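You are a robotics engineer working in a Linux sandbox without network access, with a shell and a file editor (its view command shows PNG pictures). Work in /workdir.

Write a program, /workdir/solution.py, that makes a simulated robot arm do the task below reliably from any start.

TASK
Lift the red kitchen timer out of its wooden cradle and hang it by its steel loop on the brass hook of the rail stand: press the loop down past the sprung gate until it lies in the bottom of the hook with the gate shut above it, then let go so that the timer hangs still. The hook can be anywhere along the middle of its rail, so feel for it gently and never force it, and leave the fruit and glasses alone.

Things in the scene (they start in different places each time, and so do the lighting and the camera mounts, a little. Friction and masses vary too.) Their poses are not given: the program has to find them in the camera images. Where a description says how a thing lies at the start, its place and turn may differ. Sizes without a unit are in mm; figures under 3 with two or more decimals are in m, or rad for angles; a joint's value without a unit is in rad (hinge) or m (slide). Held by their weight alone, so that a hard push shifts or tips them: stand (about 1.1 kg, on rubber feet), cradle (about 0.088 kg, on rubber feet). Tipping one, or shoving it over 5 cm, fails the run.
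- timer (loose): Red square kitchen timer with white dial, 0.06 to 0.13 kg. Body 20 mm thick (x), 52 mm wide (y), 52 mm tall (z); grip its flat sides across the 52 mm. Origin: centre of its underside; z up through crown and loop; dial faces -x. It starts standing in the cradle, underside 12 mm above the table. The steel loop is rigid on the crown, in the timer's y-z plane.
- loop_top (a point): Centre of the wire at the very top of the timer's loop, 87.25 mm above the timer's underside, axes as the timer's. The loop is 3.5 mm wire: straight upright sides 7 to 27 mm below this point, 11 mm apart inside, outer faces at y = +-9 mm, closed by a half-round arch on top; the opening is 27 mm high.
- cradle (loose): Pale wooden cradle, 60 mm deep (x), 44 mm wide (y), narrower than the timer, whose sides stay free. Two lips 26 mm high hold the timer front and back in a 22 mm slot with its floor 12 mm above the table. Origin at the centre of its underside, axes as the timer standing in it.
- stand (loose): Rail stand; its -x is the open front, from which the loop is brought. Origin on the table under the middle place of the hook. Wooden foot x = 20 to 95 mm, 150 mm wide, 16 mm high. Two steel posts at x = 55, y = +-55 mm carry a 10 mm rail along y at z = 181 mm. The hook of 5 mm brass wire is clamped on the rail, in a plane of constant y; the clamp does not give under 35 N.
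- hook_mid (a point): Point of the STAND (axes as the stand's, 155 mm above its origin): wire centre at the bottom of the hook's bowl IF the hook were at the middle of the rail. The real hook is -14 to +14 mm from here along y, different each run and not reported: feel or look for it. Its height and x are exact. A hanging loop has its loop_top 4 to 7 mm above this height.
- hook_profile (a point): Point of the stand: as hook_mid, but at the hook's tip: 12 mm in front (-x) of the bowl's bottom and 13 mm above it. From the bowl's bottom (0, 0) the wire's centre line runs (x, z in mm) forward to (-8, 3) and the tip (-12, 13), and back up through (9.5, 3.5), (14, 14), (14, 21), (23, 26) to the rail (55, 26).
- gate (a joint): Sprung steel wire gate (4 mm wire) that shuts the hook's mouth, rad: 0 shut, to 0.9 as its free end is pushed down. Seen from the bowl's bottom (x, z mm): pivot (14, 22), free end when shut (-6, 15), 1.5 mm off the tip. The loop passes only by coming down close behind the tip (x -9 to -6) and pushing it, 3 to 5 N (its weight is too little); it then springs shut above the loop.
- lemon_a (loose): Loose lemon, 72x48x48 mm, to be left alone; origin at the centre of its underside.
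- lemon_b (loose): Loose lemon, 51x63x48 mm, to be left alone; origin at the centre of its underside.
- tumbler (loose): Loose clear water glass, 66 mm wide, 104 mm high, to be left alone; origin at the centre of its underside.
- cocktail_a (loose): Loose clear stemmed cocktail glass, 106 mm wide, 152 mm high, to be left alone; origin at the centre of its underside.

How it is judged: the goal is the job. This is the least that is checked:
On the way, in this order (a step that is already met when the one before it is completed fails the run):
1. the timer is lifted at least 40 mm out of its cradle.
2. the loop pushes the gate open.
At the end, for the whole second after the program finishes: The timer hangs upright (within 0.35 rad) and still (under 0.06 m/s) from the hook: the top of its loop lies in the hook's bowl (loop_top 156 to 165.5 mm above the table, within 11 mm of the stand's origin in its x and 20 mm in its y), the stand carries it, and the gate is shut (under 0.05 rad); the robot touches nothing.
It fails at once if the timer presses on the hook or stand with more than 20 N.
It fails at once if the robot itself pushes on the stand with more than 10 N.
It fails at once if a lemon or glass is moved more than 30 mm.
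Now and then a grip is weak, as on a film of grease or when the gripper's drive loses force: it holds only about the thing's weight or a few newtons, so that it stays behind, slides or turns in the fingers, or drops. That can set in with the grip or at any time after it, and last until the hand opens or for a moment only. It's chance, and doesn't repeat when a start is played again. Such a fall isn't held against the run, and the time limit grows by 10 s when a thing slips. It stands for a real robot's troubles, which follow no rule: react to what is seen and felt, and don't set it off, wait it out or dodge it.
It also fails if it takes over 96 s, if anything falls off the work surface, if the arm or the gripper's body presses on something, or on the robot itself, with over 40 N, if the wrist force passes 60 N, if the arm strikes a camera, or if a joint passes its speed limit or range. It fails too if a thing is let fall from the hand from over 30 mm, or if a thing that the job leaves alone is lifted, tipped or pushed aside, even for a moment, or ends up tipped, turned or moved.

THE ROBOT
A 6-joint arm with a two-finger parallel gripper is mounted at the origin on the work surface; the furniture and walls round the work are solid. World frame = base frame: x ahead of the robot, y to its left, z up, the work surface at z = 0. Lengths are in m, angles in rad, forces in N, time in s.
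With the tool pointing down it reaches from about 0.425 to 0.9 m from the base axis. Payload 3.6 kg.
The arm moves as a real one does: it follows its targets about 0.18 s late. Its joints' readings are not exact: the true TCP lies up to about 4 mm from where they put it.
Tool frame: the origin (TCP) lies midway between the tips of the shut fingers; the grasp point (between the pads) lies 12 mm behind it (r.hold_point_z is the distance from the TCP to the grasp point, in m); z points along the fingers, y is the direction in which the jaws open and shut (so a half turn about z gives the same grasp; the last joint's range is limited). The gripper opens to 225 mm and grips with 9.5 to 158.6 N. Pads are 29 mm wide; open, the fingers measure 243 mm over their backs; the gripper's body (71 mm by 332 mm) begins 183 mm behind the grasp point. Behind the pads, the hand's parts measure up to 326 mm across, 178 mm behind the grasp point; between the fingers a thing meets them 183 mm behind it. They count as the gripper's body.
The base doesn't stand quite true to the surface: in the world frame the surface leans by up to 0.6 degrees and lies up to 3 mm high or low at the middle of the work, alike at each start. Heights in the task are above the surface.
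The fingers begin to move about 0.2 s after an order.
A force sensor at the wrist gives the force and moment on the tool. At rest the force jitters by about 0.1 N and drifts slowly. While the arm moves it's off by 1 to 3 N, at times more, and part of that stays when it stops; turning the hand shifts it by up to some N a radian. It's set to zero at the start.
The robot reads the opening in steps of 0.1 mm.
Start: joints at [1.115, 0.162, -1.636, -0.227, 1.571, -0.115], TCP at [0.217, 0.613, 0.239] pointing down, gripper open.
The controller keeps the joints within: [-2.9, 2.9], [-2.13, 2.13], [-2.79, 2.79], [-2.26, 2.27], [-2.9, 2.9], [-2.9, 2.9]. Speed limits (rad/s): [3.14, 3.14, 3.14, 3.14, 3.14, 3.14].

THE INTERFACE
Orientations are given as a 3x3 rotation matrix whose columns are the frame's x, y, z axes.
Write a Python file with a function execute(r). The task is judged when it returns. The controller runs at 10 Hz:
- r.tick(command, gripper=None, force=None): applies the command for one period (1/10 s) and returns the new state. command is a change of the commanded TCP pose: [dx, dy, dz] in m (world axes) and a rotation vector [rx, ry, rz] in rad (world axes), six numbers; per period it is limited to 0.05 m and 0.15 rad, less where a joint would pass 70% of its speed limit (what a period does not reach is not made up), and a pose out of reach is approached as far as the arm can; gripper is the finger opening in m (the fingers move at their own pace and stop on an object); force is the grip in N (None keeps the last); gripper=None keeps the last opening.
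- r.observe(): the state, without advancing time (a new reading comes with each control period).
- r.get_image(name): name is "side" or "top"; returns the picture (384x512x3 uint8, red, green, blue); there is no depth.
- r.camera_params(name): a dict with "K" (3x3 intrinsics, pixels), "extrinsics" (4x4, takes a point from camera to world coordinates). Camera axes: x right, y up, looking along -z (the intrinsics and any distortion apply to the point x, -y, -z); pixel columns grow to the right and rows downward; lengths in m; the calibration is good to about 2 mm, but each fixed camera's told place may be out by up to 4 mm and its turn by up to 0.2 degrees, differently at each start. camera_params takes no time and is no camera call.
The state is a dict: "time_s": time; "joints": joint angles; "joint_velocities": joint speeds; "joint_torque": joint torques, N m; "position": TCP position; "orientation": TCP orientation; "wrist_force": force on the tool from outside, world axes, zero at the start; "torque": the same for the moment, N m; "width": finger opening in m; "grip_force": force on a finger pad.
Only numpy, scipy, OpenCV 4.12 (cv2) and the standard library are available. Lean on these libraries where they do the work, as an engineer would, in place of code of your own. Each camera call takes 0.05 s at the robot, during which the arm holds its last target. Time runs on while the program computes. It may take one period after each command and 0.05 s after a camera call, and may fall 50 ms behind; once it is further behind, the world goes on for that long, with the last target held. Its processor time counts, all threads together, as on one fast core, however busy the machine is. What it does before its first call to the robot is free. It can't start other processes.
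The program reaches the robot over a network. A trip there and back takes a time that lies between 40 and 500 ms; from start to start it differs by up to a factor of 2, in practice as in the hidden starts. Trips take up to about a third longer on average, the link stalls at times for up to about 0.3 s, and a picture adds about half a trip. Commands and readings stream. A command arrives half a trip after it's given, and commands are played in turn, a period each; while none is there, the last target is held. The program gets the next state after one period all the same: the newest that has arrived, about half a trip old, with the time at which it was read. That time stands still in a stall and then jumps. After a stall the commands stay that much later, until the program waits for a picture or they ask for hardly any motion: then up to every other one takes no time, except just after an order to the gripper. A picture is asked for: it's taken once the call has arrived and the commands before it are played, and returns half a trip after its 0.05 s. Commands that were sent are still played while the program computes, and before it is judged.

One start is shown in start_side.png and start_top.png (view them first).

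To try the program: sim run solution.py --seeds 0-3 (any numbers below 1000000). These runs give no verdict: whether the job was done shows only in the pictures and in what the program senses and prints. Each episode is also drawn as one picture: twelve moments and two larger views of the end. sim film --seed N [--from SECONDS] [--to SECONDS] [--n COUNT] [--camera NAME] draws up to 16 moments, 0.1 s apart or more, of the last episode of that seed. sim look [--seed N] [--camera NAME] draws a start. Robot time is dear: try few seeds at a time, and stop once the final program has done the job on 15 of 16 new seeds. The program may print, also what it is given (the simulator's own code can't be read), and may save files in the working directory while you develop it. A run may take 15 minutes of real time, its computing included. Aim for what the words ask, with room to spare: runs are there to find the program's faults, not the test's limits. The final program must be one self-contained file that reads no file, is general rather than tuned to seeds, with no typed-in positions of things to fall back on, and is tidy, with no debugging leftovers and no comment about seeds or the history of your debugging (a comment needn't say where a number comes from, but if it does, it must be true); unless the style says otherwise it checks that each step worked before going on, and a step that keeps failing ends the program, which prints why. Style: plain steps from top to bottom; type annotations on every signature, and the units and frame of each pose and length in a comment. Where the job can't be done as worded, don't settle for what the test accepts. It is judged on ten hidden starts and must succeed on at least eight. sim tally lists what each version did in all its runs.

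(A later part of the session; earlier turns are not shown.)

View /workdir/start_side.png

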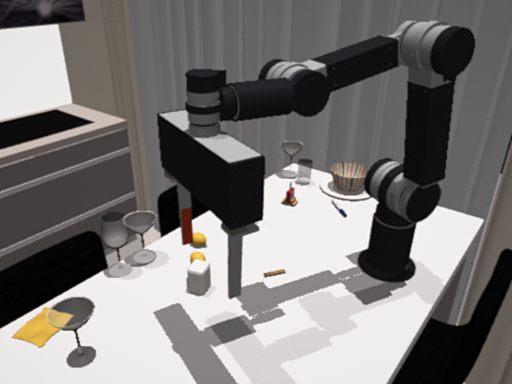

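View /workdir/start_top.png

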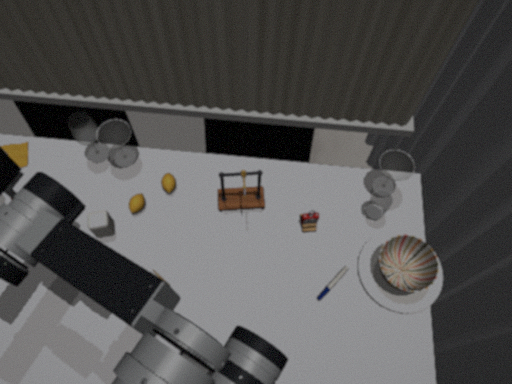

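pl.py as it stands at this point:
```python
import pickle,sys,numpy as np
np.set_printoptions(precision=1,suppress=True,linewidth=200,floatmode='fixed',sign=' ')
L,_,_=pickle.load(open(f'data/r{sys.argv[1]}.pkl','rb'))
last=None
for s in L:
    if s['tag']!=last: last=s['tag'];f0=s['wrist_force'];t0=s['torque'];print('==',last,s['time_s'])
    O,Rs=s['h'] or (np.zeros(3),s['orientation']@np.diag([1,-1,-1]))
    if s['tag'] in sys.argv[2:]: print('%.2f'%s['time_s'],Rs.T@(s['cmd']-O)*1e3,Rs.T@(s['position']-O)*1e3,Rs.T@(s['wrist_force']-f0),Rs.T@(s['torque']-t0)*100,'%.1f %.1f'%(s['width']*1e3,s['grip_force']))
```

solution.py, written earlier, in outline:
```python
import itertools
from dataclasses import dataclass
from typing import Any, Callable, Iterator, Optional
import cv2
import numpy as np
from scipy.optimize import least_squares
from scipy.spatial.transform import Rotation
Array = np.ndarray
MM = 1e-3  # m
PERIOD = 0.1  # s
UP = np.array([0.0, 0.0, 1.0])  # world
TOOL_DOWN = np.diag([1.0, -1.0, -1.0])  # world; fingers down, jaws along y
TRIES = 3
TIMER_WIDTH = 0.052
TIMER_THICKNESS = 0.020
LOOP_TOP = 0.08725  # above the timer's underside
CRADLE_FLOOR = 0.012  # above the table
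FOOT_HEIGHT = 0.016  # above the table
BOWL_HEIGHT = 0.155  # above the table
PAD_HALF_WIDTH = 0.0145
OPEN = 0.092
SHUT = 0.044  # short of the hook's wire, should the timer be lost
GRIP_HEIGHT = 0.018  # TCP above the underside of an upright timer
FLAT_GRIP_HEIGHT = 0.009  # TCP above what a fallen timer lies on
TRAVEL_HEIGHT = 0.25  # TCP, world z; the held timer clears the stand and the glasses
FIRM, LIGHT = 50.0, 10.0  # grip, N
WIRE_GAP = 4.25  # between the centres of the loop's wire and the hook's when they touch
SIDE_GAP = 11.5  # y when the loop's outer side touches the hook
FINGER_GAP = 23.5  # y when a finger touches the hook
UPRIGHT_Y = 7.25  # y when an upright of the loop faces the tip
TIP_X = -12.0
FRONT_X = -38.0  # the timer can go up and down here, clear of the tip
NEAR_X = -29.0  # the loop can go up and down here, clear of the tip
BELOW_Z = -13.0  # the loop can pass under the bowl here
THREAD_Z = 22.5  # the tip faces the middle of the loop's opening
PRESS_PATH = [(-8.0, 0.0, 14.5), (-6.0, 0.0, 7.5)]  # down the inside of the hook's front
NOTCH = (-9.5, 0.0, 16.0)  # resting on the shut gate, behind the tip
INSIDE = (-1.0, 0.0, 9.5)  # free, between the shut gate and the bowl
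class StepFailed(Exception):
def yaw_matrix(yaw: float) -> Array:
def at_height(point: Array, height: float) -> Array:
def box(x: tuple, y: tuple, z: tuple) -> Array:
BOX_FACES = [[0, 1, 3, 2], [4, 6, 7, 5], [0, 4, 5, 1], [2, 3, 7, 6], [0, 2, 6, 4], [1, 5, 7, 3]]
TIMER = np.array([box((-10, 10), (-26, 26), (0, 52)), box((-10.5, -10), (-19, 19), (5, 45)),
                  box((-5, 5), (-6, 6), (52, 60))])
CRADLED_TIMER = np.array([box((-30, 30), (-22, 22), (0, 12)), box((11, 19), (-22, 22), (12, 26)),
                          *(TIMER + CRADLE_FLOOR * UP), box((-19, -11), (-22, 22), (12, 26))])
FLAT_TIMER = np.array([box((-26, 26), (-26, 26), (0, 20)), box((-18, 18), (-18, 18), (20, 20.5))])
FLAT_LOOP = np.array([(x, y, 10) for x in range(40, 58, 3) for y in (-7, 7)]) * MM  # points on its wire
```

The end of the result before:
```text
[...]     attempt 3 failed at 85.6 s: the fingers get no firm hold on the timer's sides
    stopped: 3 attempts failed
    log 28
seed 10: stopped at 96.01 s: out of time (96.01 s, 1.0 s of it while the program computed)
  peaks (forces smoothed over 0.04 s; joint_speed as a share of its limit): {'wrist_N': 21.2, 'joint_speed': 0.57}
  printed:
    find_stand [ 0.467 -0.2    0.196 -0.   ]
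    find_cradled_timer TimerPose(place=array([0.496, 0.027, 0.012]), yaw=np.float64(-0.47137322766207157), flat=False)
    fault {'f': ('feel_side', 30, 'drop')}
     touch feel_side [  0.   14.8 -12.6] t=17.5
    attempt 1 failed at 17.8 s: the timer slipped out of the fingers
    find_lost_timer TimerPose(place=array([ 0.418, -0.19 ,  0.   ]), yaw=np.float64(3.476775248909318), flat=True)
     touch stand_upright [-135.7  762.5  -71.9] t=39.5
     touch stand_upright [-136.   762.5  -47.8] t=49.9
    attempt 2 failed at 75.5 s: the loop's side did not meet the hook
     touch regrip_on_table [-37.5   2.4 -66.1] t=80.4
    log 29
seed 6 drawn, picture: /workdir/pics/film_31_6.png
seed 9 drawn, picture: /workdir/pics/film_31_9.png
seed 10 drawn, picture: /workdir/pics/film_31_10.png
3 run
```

```bash
cd /workdir; ls data; sim film --seed 9 --from 22 --to 56 --n 16 --camera side; python3 - <<'E'
from solution import *
import pickle,glob
o=[]
for k in(28,29):
    L,im,cam=pickle.load(open(f'data/r{k}.pkl','rb'))
    T=np.mean([i for n,i in im[2:4]],0).astype('f4');u=find_red_spot(T/150)
    o.append(cv2.resize((window(T,u,70)[0][...,::-1]*1.4).clip(0,255).astype('u1'),None,fx=8,fy=8,interpolation=cv2.INTER_CUBIC))
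cv2.imwrite('m1.png',np.hstack(o))
E
```

View /workdir/m1.png

```text
e1.pkl
p0.pkl
p1.pkl
p2.pkl
p3.pkl
p4.pkl
p5.pkl
p6.pkl
p7.pkl
p8.pkl
p9.pkl
r11.pkl
r12.pkl
r13.pkl
r14.pkl
r15.pkl
r16.pkl
r17.pkl
r18.pkl
r19.pkl
r20.pkl
r21.pkl
r22.pkl
r23.pkl
r24.pkl
r25.pkl
r26.pkl
r27.pkl
r28.pkl
picture: /workdir/pics/part_1_9.png
Traceback (most recent call last):
  File "<stdin>", line 5, in <module>
FileNotFoundError: [Errno 2] No such file or directory: 'data/r29.pkl'
```

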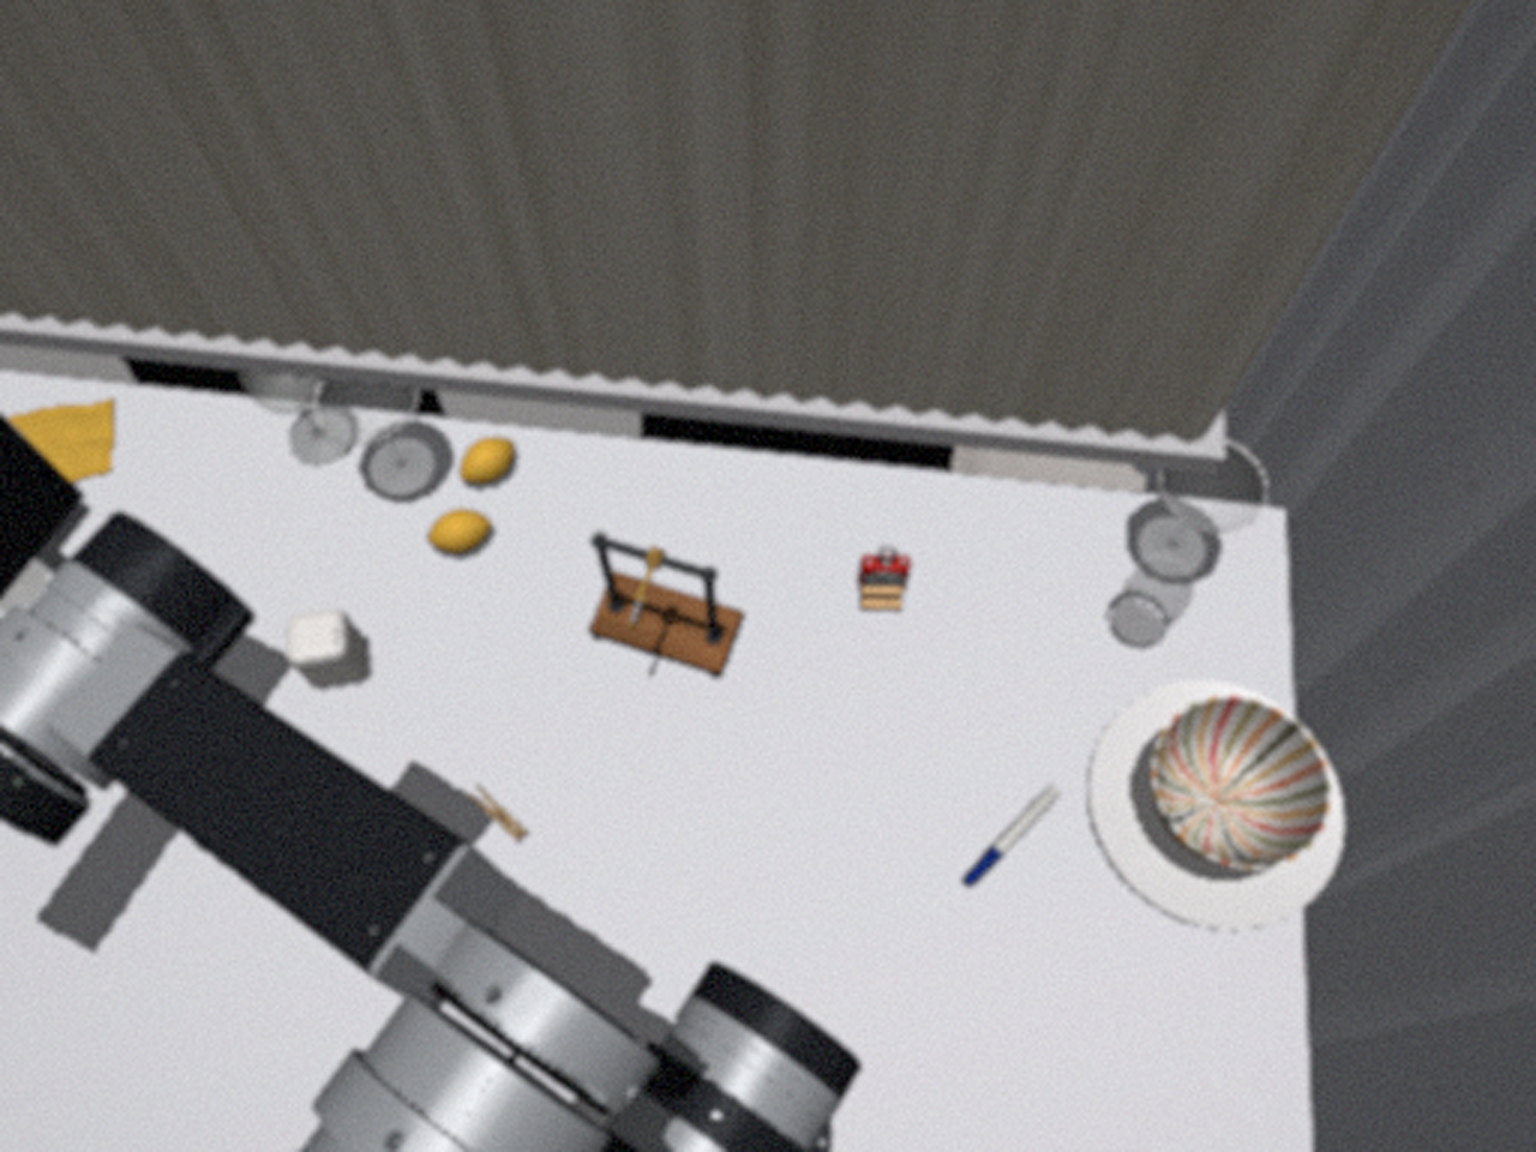

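View /workdir/pics/part_1_9.png

```bash
cd /workdir; python3 - <<'E'
from solution import *
import pickle,glob
np.set_printoptions(precision=1,suppress=True,linewidth=200,floatmode='fixed',sign=' ')
o=[]
for k in(28,24,25):
    L,im,cam=pickle.load(open(f'data/r{k}.pkl','rb'))
    T=np.mean([i for n,i in im[2:4]],0).astype('f4');u=find_red_spot(T/150)
    o.append(cv2.resize((window(T,u,60)[0][...,::-1]*1.4).clip(0,255).astype('u1'),None,fx=8,fy=8,interpolation=cv2.INTER_CUBIC))
cv2.imwrite('m1.png',np.hstack(o))
L,im,cam=pickle.load(open(f'data/r28.pkl','rb'))
for s in L[::3]:
    if 25<s['time_s']<54: print('%.1f'%s['time_s'],s['cmd']*1e3,s['position']*1e3,s['orientation'][:,2],s['wrist_force'],'%.0f %.0f'%(s['width']*1e3,s['grip_force']))
E
```

View /workdir/m1.png

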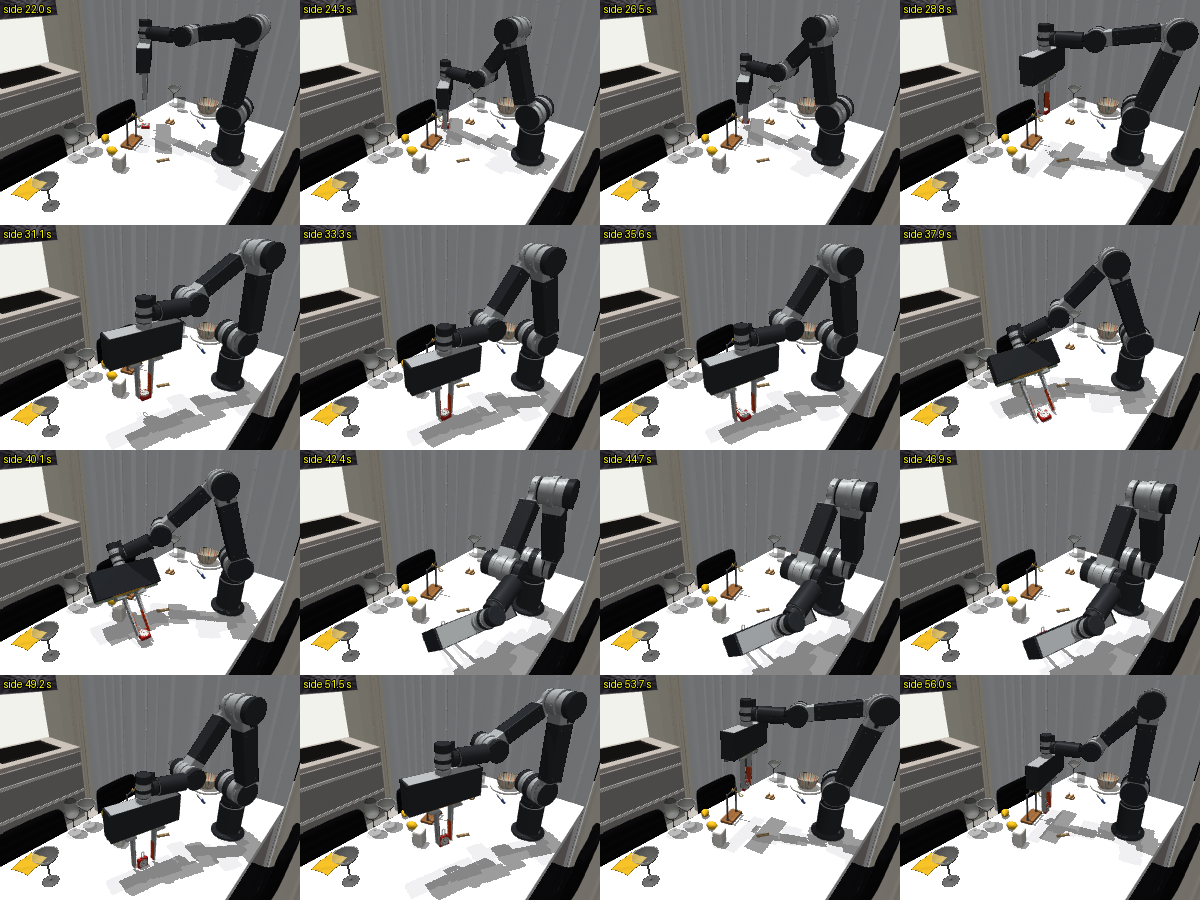

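```text
25.3 [ 574.4   41.8    9.0] [ 574.6   41.8    9.5] [ 0.0  0.0 -1.0] [-0.8 -1.5  0.1] 52 50
25.6 [ 574.4   41.8   19.0] [ 574.6   41.8    9.5] [ 0.0  0.0 -1.0] [-0.8 -1.5 -0.0] 52 50
25.9 [ 574.4   41.8   39.0] [ 570.2   42.1   10.7] [-0.0  0.0 -1.0] [-2.8 -1.3 -2.9] 52 50
26.1 [ 574.4   41.8   49.0] [ 572.3   41.9   24.7] [-0.0  0.0 -1.0] [-0.6 -1.4 -0.7] 52 50
26.5 [ 574.4   41.8   78.4] [ 574.5   41.8   47.1] [ 0.0  0.0 -1.0] [-0.3 -1.1 -0.0] 52 50
26.8 [ 574.4   41.8  149.5] [ 574.2   41.8   64.2] [-0.0  0.0 -1.0] [-1.7 -1.5 -3.0] 52 50
27.1 [ 574.4   41.8  220.6] [ 575.2   41.8  119.4] [ 0.0  0.0 -1.0] [ 0.6 -2.3 -1.4] 52 50
27.4 [ 574.4   41.8  250.0] [ 575.7   41.7  195.1] [ 0.0  0.0 -1.0] [-0.4 -1.7  0.8] 52 50
27.7 [ 556.8   63.4  250.0] [ 575.1   41.8  242.6] [ 0.0  0.0 -1.0] [-0.6 -1.1  1.1] 52 50
27.9 [ 507.1  124.4  250.0] [ 570.9   48.1  253.0] [ 0.0  0.0 -1.0] [ 0.1 -3.0  0.9] 52 50
28.3 [ 434.4  213.7  250.0] [ 530.4  101.5  255.5] [ 0.0  0.0 -1.0] [ 0.4 -3.6 -1.4] 52 50
28.6 [ 351.7  315.2  250.0] [ 472.1  175.5  255.8] [ 0.0  0.0 -1.0] [-1.1 -2.3 -2.5] 52 50
28.9 [ 274.1  410.6  250.0] [ 388.9  279.6  255.6] [ 0.0  0.0 -1.0] [-2.9 -3.5 -1.4] 52 50
29.2 [ 215.5  482.5  250.0] [ 303.1  373.8  251.7] [-0.0  0.0 -1.0] [-3.4 -1.9 -2.3] 52 50
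29.5 [ 186.5  518.1  250.0] [ 234.6  455.7  251.8] [-0.0 -0.0 -1.0] [-3.2 -2.1 -0.9] 52 50
29.8 [ 184.6  520.5  248.6] [ 194.9  503.1  251.9] [-0.0 -0.0 -1.0] [-4.1 -0.1  0.1] 52 50
30.1 [ 184.6  520.5  228.1] [ 184.6  518.8  250.9] [-0.0  0.0 -1.0] [-3.2 -1.7 -1.1] 52 10
30.3 [ 184.6  520.5  187.5] [ 185.7  523.6  244.8] [ 0.0  0.0 -1.0] [-1.8 -1.6  0.0] 52 10
30.7 [ 184.6  520.5  135.5] [ 184.8  522.3  204.1] [ 0.0  0.0 -1.0] [-2.5 -2.2 -0.8] 52 10
31.0 [ 184.6  520.5   83.5] [ 184.9  522.5  159.9] [ 0.0  0.0 -1.0] [-2.4 -2.3  0.5] 52 10
31.2 [ 184.6  520.5   42.9] [ 184.9  522.5  108.5] [ 0.0  0.0 -1.0] [-3.1 -1.3 -0.3] 52 10
31.6 [ 184.6  520.5   22.4] [ 184.8  522.2   57.5] [-0.0  0.0 -1.0] [-2.5 -1.4 -1.7] 52 10
31.9 [ 184.6  520.5   21.0] [ 184.6  521.8   30.5] [-0.0  0.0 -1.0] [-3.4 -1.7 -1.5] 52 10
32.2 [ 184.6  520.5   21.0] [ 184.8  521.1   22.2] [ 0.0  0.0 -1.0] [-3.0 -1.5 -0.7] 52 10
32.5 [ 184.6  520.5   20.2] [ 184.8  520.9   21.7] [ 0.0 -0.0 -1.0] [-3.1 -1.6 -0.6] 52 10
32.8 [ 184.6  520.5   17.9] [ 184.7  520.8   21.3] [ 0.0 -0.0 -1.0] [-3.1 -1.9 -0.5] 52 10
33.1 [ 184.6  520.5   15.5] [ 184.7  520.8   19.2] [ 0.0 -0.0 -1.0] [-2.8 -2.0 -0.5] 52 10
33.4 [ 184.6  520.5   13.1] [ 184.7  520.8   16.8] [ 0.0 -0.0 -1.0] [-3.1 -1.6 -0.7] 52 10
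33.7 [ 184.6  520.5   10.8] [ 184.7  520.8   14.5] [ 0.0 -0.0 -1.0] [-2.8 -1.7 -0.4] 52 10
34.0 [ 184.6  520.5    8.4] [ 184.7  520.8   12.4] [ 0.0 -0.0 -1.0] [-3.0 -2.1 -0.3] 52 10
34.2 [ 184.6  520.5    6.1] [ 185.1  521.3   10.5] [ 0.0  0.0 -1.0] [-3.3 -3.9  6.7] 52 10
34.6 [ 184.8  521.0   11.1] [ 185.4  522.6    9.4] [ 0.0  0.0 -1.0] [-4.8 -7.3 20.2] 52 10
34.9 [ 184.8  521.0   11.1] [ 184.3  520.5    8.0] [ 0.0 -0.0 -1.0] [-2.8 -1.0 -2.0] 56 0
35.2 [ 184.8  520.9   12.0] [ 183.4  518.7    8.6] [-0.0 -0.0 -1.0] [-3.3 -1.9  0.2] 90 0
35.5 [ 184.7  520.8   16.3] [ 183.8  520.7   11.4] [-0.0  0.0 -1.0] [-5.0 -1.0  0.1] 92 0
35.8 [ 184.7  520.7   22.3] [ 183.9  520.5   14.0] [-0.1  0.0 -1.0] [-4.0 -1.3  1.0] 92 0
36.1 [ 184.6  520.6   27.4] [ 184.7  521.4   22.2] [-0.3  0.1 -0.9] [-2.2 -1.1  0.8] 92 0
36.4 [ 184.6  520.5   29.4] [ 184.9  521.1   28.2] [-0.5  0.2 -0.8] [-1.8 -2.4 -0.2] 92 0
36.7 [ 184.6  520.5   22.8] [ 185.3  521.2   32.1] [-0.6  0.2 -0.7] [-2.2 -1.9 -1.3] 92 0
37.0 [ 184.6  520.5   19.4] [ 184.7  521.0   29.5] [-0.7  0.2 -0.7] [-2.7 -1.8  0.2] 92 0
37.3 [ 184.6  520.5   19.4] [ 186.8  522.4   23.2] [-0.7  0.2 -0.7] [-2.5 -1.3 -0.3] 92 0
37.6 [ 184.6  520.5   19.4] [ 185.3  521.3   20.4] [-0.7  0.2 -0.7] [-2.8 -1.7 -0.4] 92 0
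37.9 [ 184.6  520.5   19.4] [ 184.8  521.0   20.0] [-0.7  0.2 -0.7] [-2.6 -1.7 -0.2] 92 0
38.2 [ 184.6  520.5   19.4] [ 184.7  520.9   19.9] [-0.7  0.2 -0.7] [-2.8 -1.7 -0.3] 92 0
38.5 [ 184.6  520.5   19.4] [ 184.7  520.9   19.9] [-0.7  0.2 -0.7] [-2.7 -1.6  0.2] 76 0
38.8 [ 184.6  520.5   20.6] [ 184.7  520.9   19.9] [-0.7  0.2 -0.7] [-2.5 -1.8 -0.8] 51 50
39.1 [ 184.6  520.5   35.7] [ 184.7  520.9   19.9] [-0.7  0.2 -0.7] [-2.8 -1.8 -0.6] 51 50
39.4 [ 184.6  520.5   50.9] [ 181.3  518.3   26.6] [-0.7  0.2 -0.7] [-3.1 -1.7 -1.4] 51 50
39.7 [ 184.6  520.5   52.1] [ 184.3  520.5   46.3] [-0.7  0.2 -0.7] [-2.9 -2.1 -0.5] 51 50
40.0 [ 184.6  520.5   52.1] [ 186.9  521.5   54.1] [-0.7  0.2 -0.7] [-1.6 -2.6 -0.8] 51 50
40.3 [ 184.6  520.5   52.1] [ 187.3  521.7   54.0] [-0.6  0.2 -0.8] [-2.2 -2.1 -0.6] 51 50
40.6 [ 184.6  520.5   52.1] [ 186.7  521.6   53.5] [-0.5  0.2 -0.9] [-2.1 -2.0 -1.2] 51 50
40.9 [ 184.6  520.5   52.1] [ 186.1  521.3   52.7] [-0.3  0.1 -1.0] [-2.7 -2.1 -0.5] 51 50
41.2 [ 184.6  520.5   52.1] [ 186.4  522.3   55.5] [ 0.0 -0.0 -1.0] [-3.2 -1.7  2.0] 51 50
41.5 [ 184.6  520.5   52.1] [ 185.5  520.1   54.7] [ 0.3 -0.1 -0.9] [-3.4 -1.4  0.5] 51 50
41.7 [ 184.6  520.5   52.1] [ 185.5  520.0   54.8] [ 0.4 -0.2 -0.9] [-3.4 -2.0 -0.9] 51 50
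42.1 [ 184.6  520.5   52.1] [ 185.3  520.5   55.3] [ 0.6 -0.2 -0.8] [-4.2 -1.3 -1.3] 51 50
42.4 [ 184.6  520.5   40.1] [ 185.0  520.8   53.7] [ 0.7 -0.2 -0.7] [-3.6 -1.6 -0.9] 52 10
42.6 [ 184.6  520.5   40.1] [ 184.6  520.8   46.7] [ 0.7 -0.2 -0.7] [-3.5 -1.3 -0.2] 52 10
43.0 [ 184.6  520.5   40.1] [ 184.7  522.0   41.5] [ 0.7 -0.2 -0.7] [-3.2 -1.7 -0.4] 52 10
43.3 [ 184.6  520.5   40.1] [ 184.7  521.0   40.8] [ 0.7 -0.2 -0.7] [-3.4 -1.5 -0.7] 52 10
43.6 [ 184.6  520.5   37.8] [ 184.7  520.8   40.7] [ 0.7 -0.2 -0.7] [-3.4 -1.4 -0.7] 52 10
43.9 [ 184.6  520.5   35.4] [ 184.7  520.8   39.1] [ 0.7 -0.2 -0.7] [-3.6 -1.5 -0.2] 52 10
44.1 [ 184.6  520.5   33.0] [ 184.7  520.8   37.0] [ 0.7 -0.2 -0.7] [-3.4 -1.7 -0.8] 52 10
44.5 [ 184.6  520.5   30.7] [ 184.7  520.8   34.4] [ 0.7 -0.2 -0.7] [-3.5 -1.8 -0.5] 52 10
44.8 [ 184.6  520.5   28.3] [ 184.7  520.8   32.1] [ 0.7 -0.2 -0.7] [-3.4 -1.6 -0.6] 52 10
45.1 [ 184.6  520.5   26.0] [ 184.7  520.8   29.7] [ 0.7 -0.2 -0.7] [-3.4 -1.7 -0.8] 52 10
45.4 [ 184.6  520.5   23.6] [ 184.7  520.8   27.4] [ 0.7 -0.2 -0.7] [-3.6 -1.8 -0.6] 52 10
45.6 [ 184.6  520.5   21.3] [ 184.7  520.8   25.3] [ 0.7 -0.2 -0.7] [-3.4 -1.6 -0.4] 52 10
46.0 [ 184.6  520.5   18.9] [ 184.7  520.8   22.8] [ 0.7 -0.2 -0.7] [-3.2 -1.8 -0.5] 52 10
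46.2 [ 184.7  520.8   22.4] [ 185.3  521.5   21.7] [ 0.7 -0.2 -0.7] [-5.7 -2.8 10.0] 52 10
46.6 [ 184.7  520.8   22.4] [ 186.2  522.4   21.3] [ 0.7 -0.2 -0.7] [-5.6 -3.7 15.7] 51 50
46.9 [ 184.7  520.8   22.4] [ 186.0  520.2   20.2] [ 0.7 -0.2 -0.7] [-3.6 -1.4 -2.0] 68 0
47.2 [ 185.5  520.5   23.2] [ 185.0  519.6   21.5] [ 0.7 -0.2 -0.7] [-3.4 -1.7 -0.1] 92 0
47.5 [ 187.3  519.8   25.4] [ 183.6  522.3   23.8] [ 0.6 -0.2 -0.7] [-3.7 -1.4 -0.4] 92 0
47.8 [ 189.5  518.9   27.9] [ 185.7  520.7   24.8] [ 0.5 -0.2 -0.8] [-3.4 -1.2 -0.2] 92 0
48.1 [ 191.1  518.2   29.7] [ 188.0  519.7   26.9] [ 0.3 -0.1 -0.9] [-3.4 -1.3  1.2] 92 0
48.4 [ 191.4  518.1   29.2] [ 190.4  520.7   30.3] [ 0.1 -0.0 -1.0] [-2.5 -2.3 -0.3] 92 0
48.6 [ 191.4  518.1   21.1] [ 192.0  521.5   32.4] [ 0.0  0.0 -1.0] [-2.3 -1.8  0.2] 92 0
49.0 [ 191.4  518.1   20.1] [ 191.2  518.5   27.1] [ 0.0  0.0 -1.0] [-3.1 -1.9  0.4] 92 0
49.3 [ 191.4  518.1   20.1] [ 191.4  518.3   21.3] [ 0.0 -0.0 -1.0] [-3.1 -1.6  0.1] 92 0
49.6 [ 191.4  518.1   20.1] [ 191.5  518.3   20.7] [ 0.0 -0.0 -1.0] [-3.3 -1.8  0.1] 92 0
49.9 [ 191.4  518.1   20.1] [ 191.5  518.4   20.6] [ 0.0 -0.0 -1.0] [-3.1 -1.8 -0.0] 92 0
50.1 [ 191.4  518.1   20.1] [ 191.5  518.4   20.6] [ 0.0 -0.0 -1.0] [-3.3 -2.2  0.6] 66 0
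50.5 [ 191.4  518.1   30.0] [ 191.5  518.4   20.6] [ 0.0 -0.0 -1.0] [-3.2 -1.4  1.0] 52 25
50.8 [ 191.4  518.1   77.6] [ 190.4  516.3   20.9] [-0.0 -0.0 -1.0] [-2.7 -1.1 -1.6] 52 20
51.1 [ 191.4  518.1  147.1] [ 189.9  515.2   53.4] [-0.0 -0.0 -1.0] [-2.2 -1.6 -1.2] 52 20
51.4 [ 191.4  518.1  212.0] [ 190.5  516.5  115.2] [-0.0 -0.0 -1.0] [-2.4 -1.4 -1.4] 52 20
51.7 [ 191.4  518.1  247.5] [ 190.9  517.2  181.5] [-0.0 -0.0 -1.0] [-1.8 -2.0  1.6] 52 20
52.0 [ 197.2  510.5  250.0] [ 190.9  517.2  230.4] [-0.0 -0.0 -1.0] [-3.4 -1.4  0.5] 52 20
52.3 [ 226.4  472.5  250.0] [ 194.1  514.5  248.3] [-0.0 -0.0 -1.0] [-4.2 -1.0 -1.4] 52 20
52.6 [ 274.0  410.6  250.0] [ 216.7  491.8  255.0] [ 0.0  0.0 -1.0] [-4.6  0.0 -0.9] 52 20
52.9 [ 329.7  338.3  250.0] [ 260.0  436.7  255.3] [ 0.0  0.0 -1.0] [-3.7 -0.5  0.2] 52 20
53.1 [ 381.3  271.2  250.0] [ 307.9  375.1  255.3] [ 0.0  0.0 -1.0] [-1.4 -0.9  1.1] 52 20
53.5 [ 417.6  224.0  250.0] [ 367.8  296.8  255.2] [ 0.0  0.0 -1.0] [-2.7 -2.4 -2.8] 52 20
53.8 [ 430.6  207.1  250.0] [ 405.3  242.7  255.0] [ 0.0  0.0 -1.0] [-1.0 -2.0 -0.4] 52 20
```

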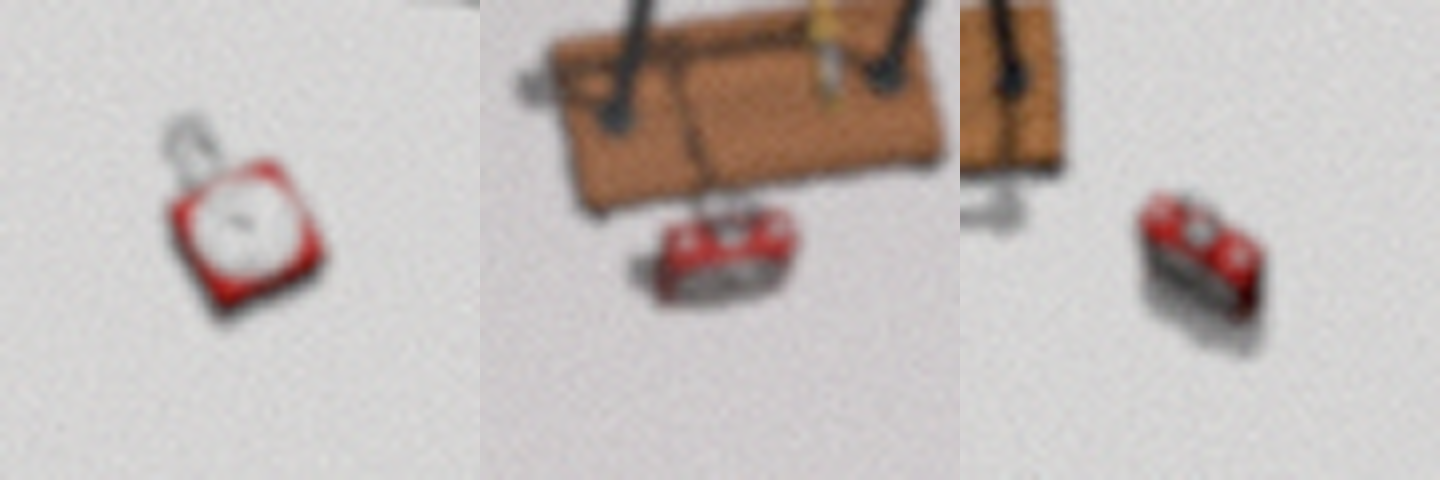

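```bash
cd /workdir; for s in 9 6 10; do sim film --seed $s --from $([ $s = 9 ] && echo 47.5 || echo 51) --to $([ $s = 9 ] && echo 52 || echo 55.5) --n 4 --camera side; done; python3 - <<'E'
import cv2,glob,os
f=sorted(glob.glob('pics/part_*'),key=os.path.getmtime)[-3:];print(f,[cv2.imread(x).shape for x in f])
E
python3 pl.py 28 feel_side feel_underside regrip_on_table | awk 'NR%6==0'
```

```text
picture: /workdir/pics/part_2_9.png
picture: /workdir/pics/part_3_6.png
picture: /workdir/pics/part_4_10.png
['pics/part_2_9.png', 'pics/part_3_6.png', 'pics/part_4_10.png'] [(900, 1200, 3), (900, 1200, 3), (900, 1200, 3)]
== feel_side 56.7833
57.27 [ -0.0  10.0 -13.0] [  1.6   1.8 -11.7] [-0.6 -0.4 -0.3] [-5.5  3.6 -0.4] 51.9 20.5
57.88 [ -0.0  10.0 -13.0] [  0.3  10.3 -12.4] [-0.5  0.1 -0.2] [ 0.9  5.0 -0.0] 51.9 20.5
58.48 [ -0.0  11.5 -13.0] [  0.1  10.7 -12.6] [-0.3 -0.3 -0.0] [ 0.5  4.6 -0.5] 51.9 20.5
59.07 [ -0.0  13.3 -13.0] [  0.3  12.4 -12.4] [-0.2 -0.1 -0.0] [ 0.3  4.0  0.1] 51.9 20.5
59.68 [ -0.0  15.1 -13.0] [  0.2  14.3 -12.5] [-0.3  0.1 -0.4] [ 0.1  4.7 -0.2] 51.9 20.5
60.27 [ -0.0  16.9 -13.0] [  0.3  16.0 -12.4] [-0.3 -0.3 -0.3] [ 0.9  4.0 -0.1] 51.9 20.5
60.86 [ -0.0  17.5 -13.0] [ -0.0  17.7 -12.6] [-0.4 -0.0 -0.2] [ 1.2  5.0  0.2] 51.9 20.5
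61.47 [ -0.0  17.5 -11.2] [ -0.0  17.8 -12.6] [-0.4 -0.4 -0.2] [ 1.1  5.1  0.3] 51.9 20.5
62.06 [-0.0 17.5 -7.6] [ -0.5  17.8 -11.5] [-0.2 -0.4 -0.0] [ 0.3  2.5  0.2] 51.9 20.5
62.68 [-0.0 17.5 -4.1] [ 0.2 17.8 -5.9] [ 0.0  0.2 -0.3] [ 0.1  5.1 -0.4] 51.9 20.5
63.27 [-0.0 17.5 -0.5] [ 0.2 17.8 -2.4] [-0.7 -0.2 -0.6] [ 0.8  4.0 -0.0] 51.9 20.5
63.88 [-0.0 17.5  3.1] [  0.2  17.6   1.2] [-0.3  0.0 -0.5] [ 0.8  4.7  0.3] 51.9 20.5
64.47 [-0.0 17.5  6.6] [  0.2  17.6   4.8] [-0.6 -0.3 -0.6] [ 0.7  4.0 -0.6] 51.9 20.5
65.06 [-0.0 17.5 10.2] [  0.2  17.6   8.2] [-0.3 -0.2 -0.4] [ 1.2  3.6 -0.3] 51.9 20.5
65.67 [-0.0 17.5 12.0] [  0.2  17.6  11.9] [-0.0 -0.3 -0.3] [-0.0  4.6 -0.3] 51.9 20.5
66.28 [-0.0 15.9 12.0] [  0.2  17.6  12.5] [-0.4 -0.0 -0.4] [ 0.7  4.4 -0.4] 51.9 20.5
66.88 [-0.0 13.6 12.0] [  0.7  16.5  13.1] [-0.4 -0.4 -0.6] [ 0.5  4.7  0.2] 51.9 20.5
67.47 [-0.0 11.2 12.0] [  1.6  13.8  13.7] [-0.4  3.1 -0.7] [87.5 10.3 -0.0] 51.9 20.5
68.03 [  1.4  14.7  13.5] [-0.6 12.4 12.3] [ 0.2  3.9  0.5] [110.1  -6.3   0.5] 51.9 20.5
68.67 [-0.0 15.5 11.0] [  1.5  14.1  14.7] [-0.7 -0.2 -0.5] [ 0.7  5.8 -0.4] 51.9 20.5
69.27 [ -0.0  15.5 -12.0] [  1.6  15.9   7.4] [-0.6 -0.5 -0.0] [ 0.2  6.6 -0.3] 51.9 20.5
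69.88 [  0.0   1.0 -13.0] [ -0.1  15.7 -12.1] [-0.4  0.2 -0.4] [ 0.2  3.8 -0.0] 51.9 20.5
70.37 [  0.0   0.0 -13.0] [ -0.9   1.6 -14.8] [ 0.1 -0.1 -0.6] [-9.7 -1.2 -0.3] 51.9 20.5
70.97 [  0.0   0.0 -12.4] [  0.1   0.3 -12.5] [ 0.2  0.1 -0.3] [-4.4 -0.4 -0.6] 51.9 20.5
71.58 [  0.0   0.0 -10.6] [  0.7   0.3 -11.0] [-0.3  0.4 -0.3] [-3.8  0.7  0.2] 51.9 20.5
72.14 [ 0.0  0.0 -8.8] [ -0.7   0.2 -10.3] [-0.2  0.2 -0.2] [-4.0 -2.4  0.3] 51.9 20.5
72.77 [ 0.0  0.0 -7.0] [ 0.2  0.0 -7.8] [-0.1  0.1 -0.5] [-3.7 -0.1  0.6] 51.9 20.5
73.36 [ 0.0  0.0 -5.3] [ 0.2  0.0 -6.0] [-0.6 -0.3 -0.2] [-4.0  0.7  0.0] 51.9 20.5
73.97 [ 0.0  0.0 -3.5] [ 0.2  0.0 -4.2] [-0.1  0.2 -0.3] [-3.8 -0.1 -0.5] 51.9 20.5
74.57 [ 0.0  0.0 -1.7] [ 0.2  0.0 -2.4] [ 0.2  0.0 -0.3] [-3.8 -0.1  0.3] 51.9 20.5
75.17 [ 0.0  0.0  0.1] [ 0.2  0.0 -0.6] [-0.2  0.0 -0.0] [-3.7 -0.9  0.5] 51.9 20.5
75.78 [ 0.0  0.0  1.9] [ 0.2  0.3  1.2] [-0.0  0.1 -0.6] [-4.3 -4.8  0.3] 51.9 20.5
76.38 [ 0.0  0.0  3.7] [ 0.2  0.3  3.0] [-0.1  0.2 -0.4] [-4.4 -5.4 -0.2] 51.9 20.5
76.97 [ 0.0  0.0  5.5] [ 0.2  0.3  4.8] [ 0.1  0.2 -0.4] [-4.3 -5.1  0.3] 51.9 20.5
77.47 [-6.6 -0.0  5.8] [ 0.2  0.3  6.2] [ 0.2  0.3 -0.0] [ 0.8 -0.9 -0.7] 51.9 20.5
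78.08 [-35.0   0.0   5.8] [-15.4  -0.5   7.2] [ 0.3  0.2 -0.5] [-0.3  1.9 -0.4] 51.9 20.5
78.67 [-38.0  -0.0 -18.2] [-37.0   0.1   6.3] [-0.0  0.0  0.4] [ 1.4  6.5 -0.9] 52.0 10.0
79.28 [-38.0  -0.0 -55.7] [-38.1   0.3 -40.9] [-0.4  0.6 -0.8] [ 1.1  5.3  0.6] 52.0 10.0
79.88 [-38.0  -0.0 -55.7] [-37.8   0.3 -55.0] [-0.1  0.3  0.1] [ 1.5  5.9 -0.7] 52.0 10.0
80.47 [-38.0  -0.0 -60.5] [-37.8   0.3 -56.8] [-0.4  0.5  0.2] [ 0.7  6.0 -0.8] 52.0 10.0
81.08 [-37.8   0.3 -59.5] [-36.3   0.4 -60.3] [-2.0 -1.9 14.1] [-66.6  70.0  -0.3] 52.0 10.0
81.68 [-37.8   0.3 -59.5] [-40.0   0.2 -62.8] [-0.3 -0.0  0.5] [-2.8  4.5  0.8] 69.7 0.0
82.27 [-38.0  -0.0 -67.7] [-35.5   0.8 -59.9] [-0.6  0.8  0.8] [ 1.5  5.9 -0.6] 92.0 0.0
82.85 [-38.0  -0.0 -67.7] [-37.6   0.7 -67.0] [-0.4  0.1  0.5] [ 0.4  5.1 -0.3] 92.0 0.0
83.47 [-38.0  -0.0 -67.7] [-37.9   0.7 -67.2] [-0.5  0.7  0.9] [ 2.4  6.4 -0.9] 87.4 0.0
84.08 [-38.0  -0.0 -67.7] [-37.2   0.7 -66.8] [-3.4  2.9 14.5] [ 62.1  95.8   3.7] 44.4 15.2
84.67 [-38.0  -0.0 -67.7] [-37.2   0.7 -66.8] [-3.4  2.9 14.1] [ 62.6  95.9   4.3] 44.4 15.2
85.26 [-38.0  -0.0 -67.7] [-37.2   0.7 -66.8] [-3.4  3.0 14.3] [ 62.2  95.7   4.8] 44.4 15.2
```

```bash
cd /workdir; python3 - <<'E'
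import cv2,numpy as np
rows=[]
for f in ['pics/part_2_9.png','pics/part_3_6.png','pics/part_4_10.png']:
    a=cv2.imread(f)
    rows.append(np.hstack([cv2.resize(a[y+290:y+410,x+240:x+340],None,fx=4,fy=4,interpolation=cv2.INTER_CUBIC) for y in(0,450) for x in(0,600)]))
cv2.imwrite('m1.png',np.vstack(rows))
E
```

View /workdir/m1.png

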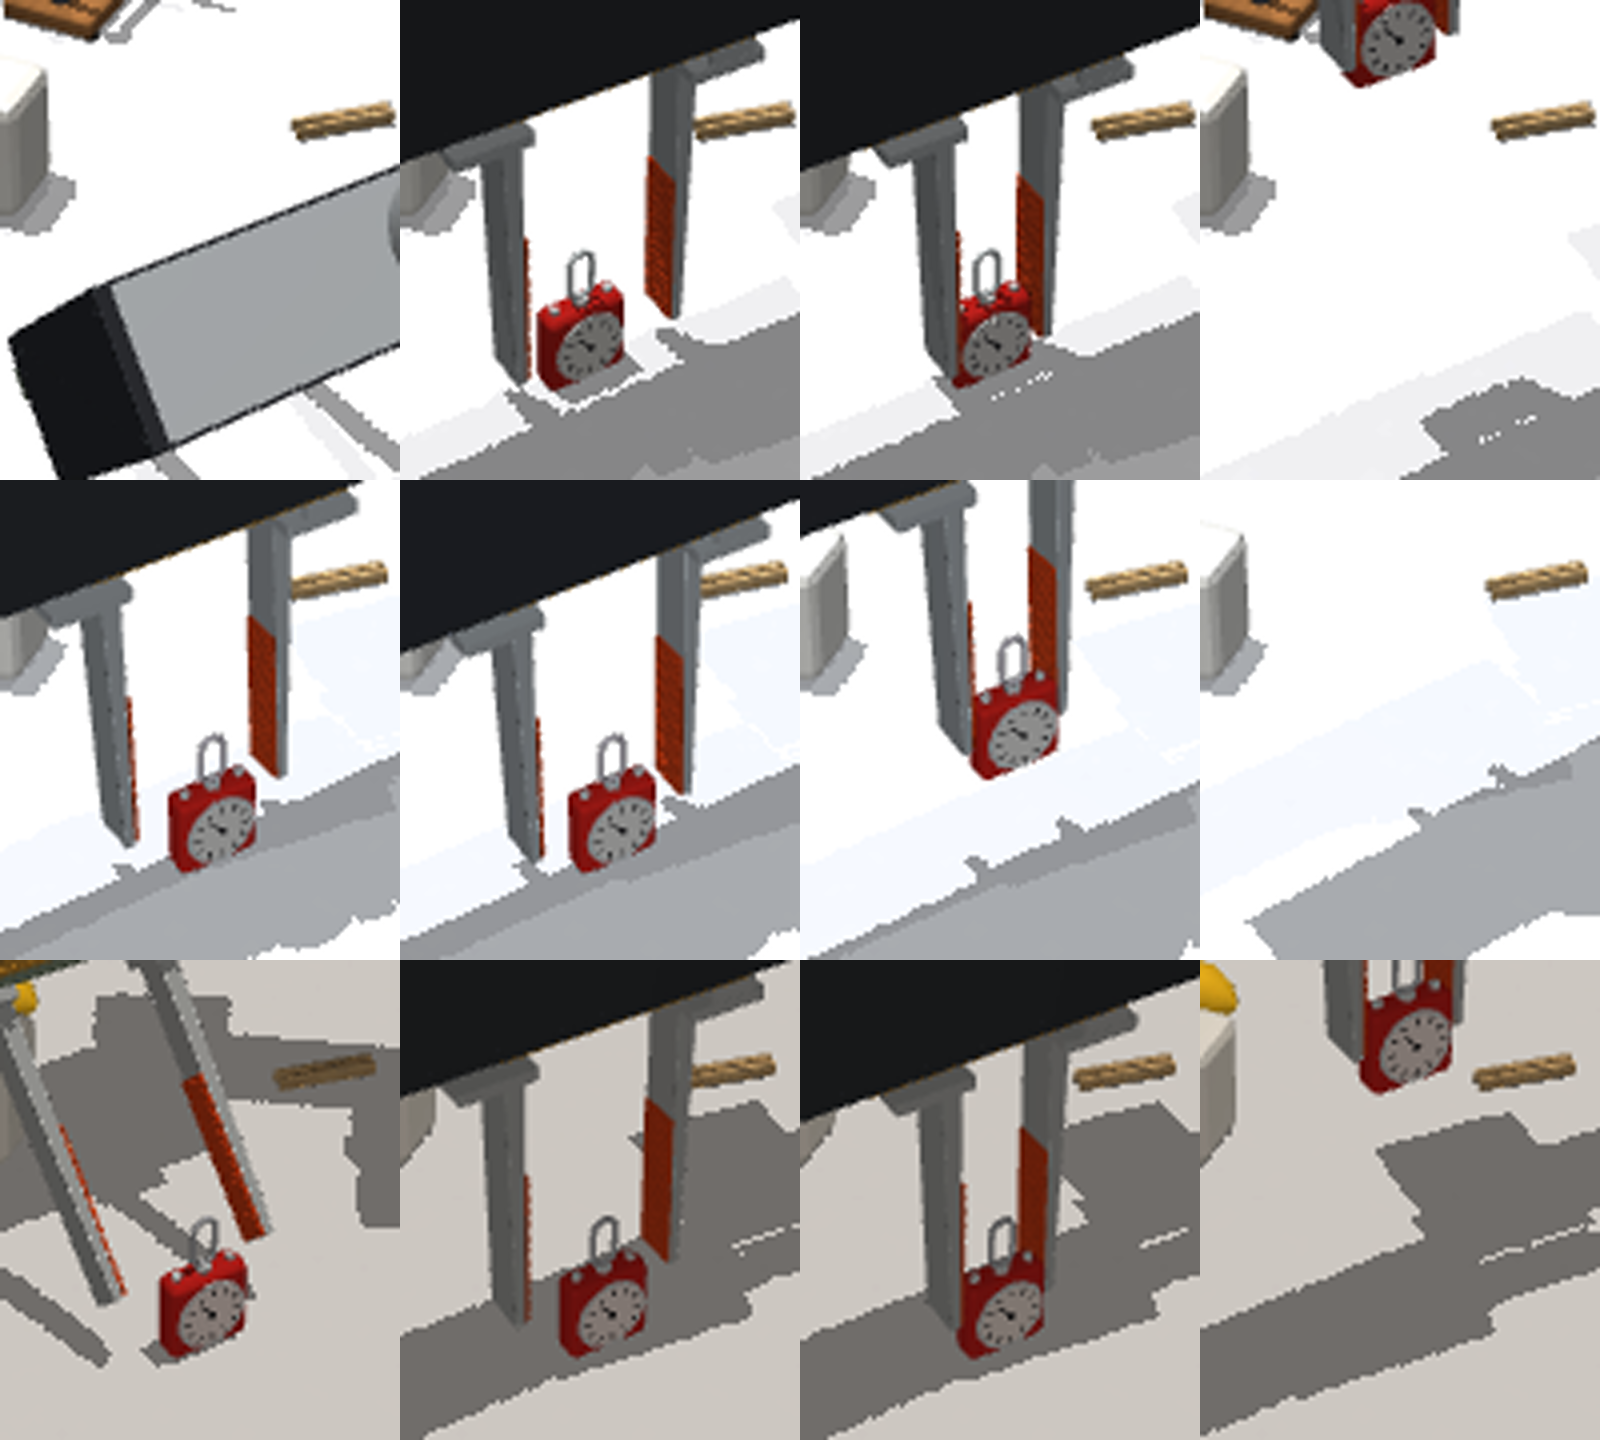

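```bash
cd /workdir; sim film --seed 10 --from 39 --to 44.4 --n 4 --camera side; sim film --seed 10 --from 44.5 --to 47.5 --n 4 --camera side;sim film --seed 10 --from 49.2 --to 50.7 --n 4 --camera side; python3 - <<'E'
import cv2,numpy as np,glob,os
rows=[]
for f in sorted(glob.glob('pics/part_*'),key=os.path.getmtime)[-3:]:
    a=cv2.imread(f)
    rows.append(np.hstack([cv2.resize(a[y+300:y+420,x+240:x+340],None,fx=4,fy=4,interpolation=cv2.INTER_CUBIC) for y in(0,450) for x in(0,600)]))
cv2.imwrite('m1.png',np.vstack(rows))
E
```

View /workdir/m1.png

```text
picture: /workdir/pics/part_5_10.png
picture: /workdir/pics/part_6_10.png
picture: /workdir/pics/part_7_10.png
```

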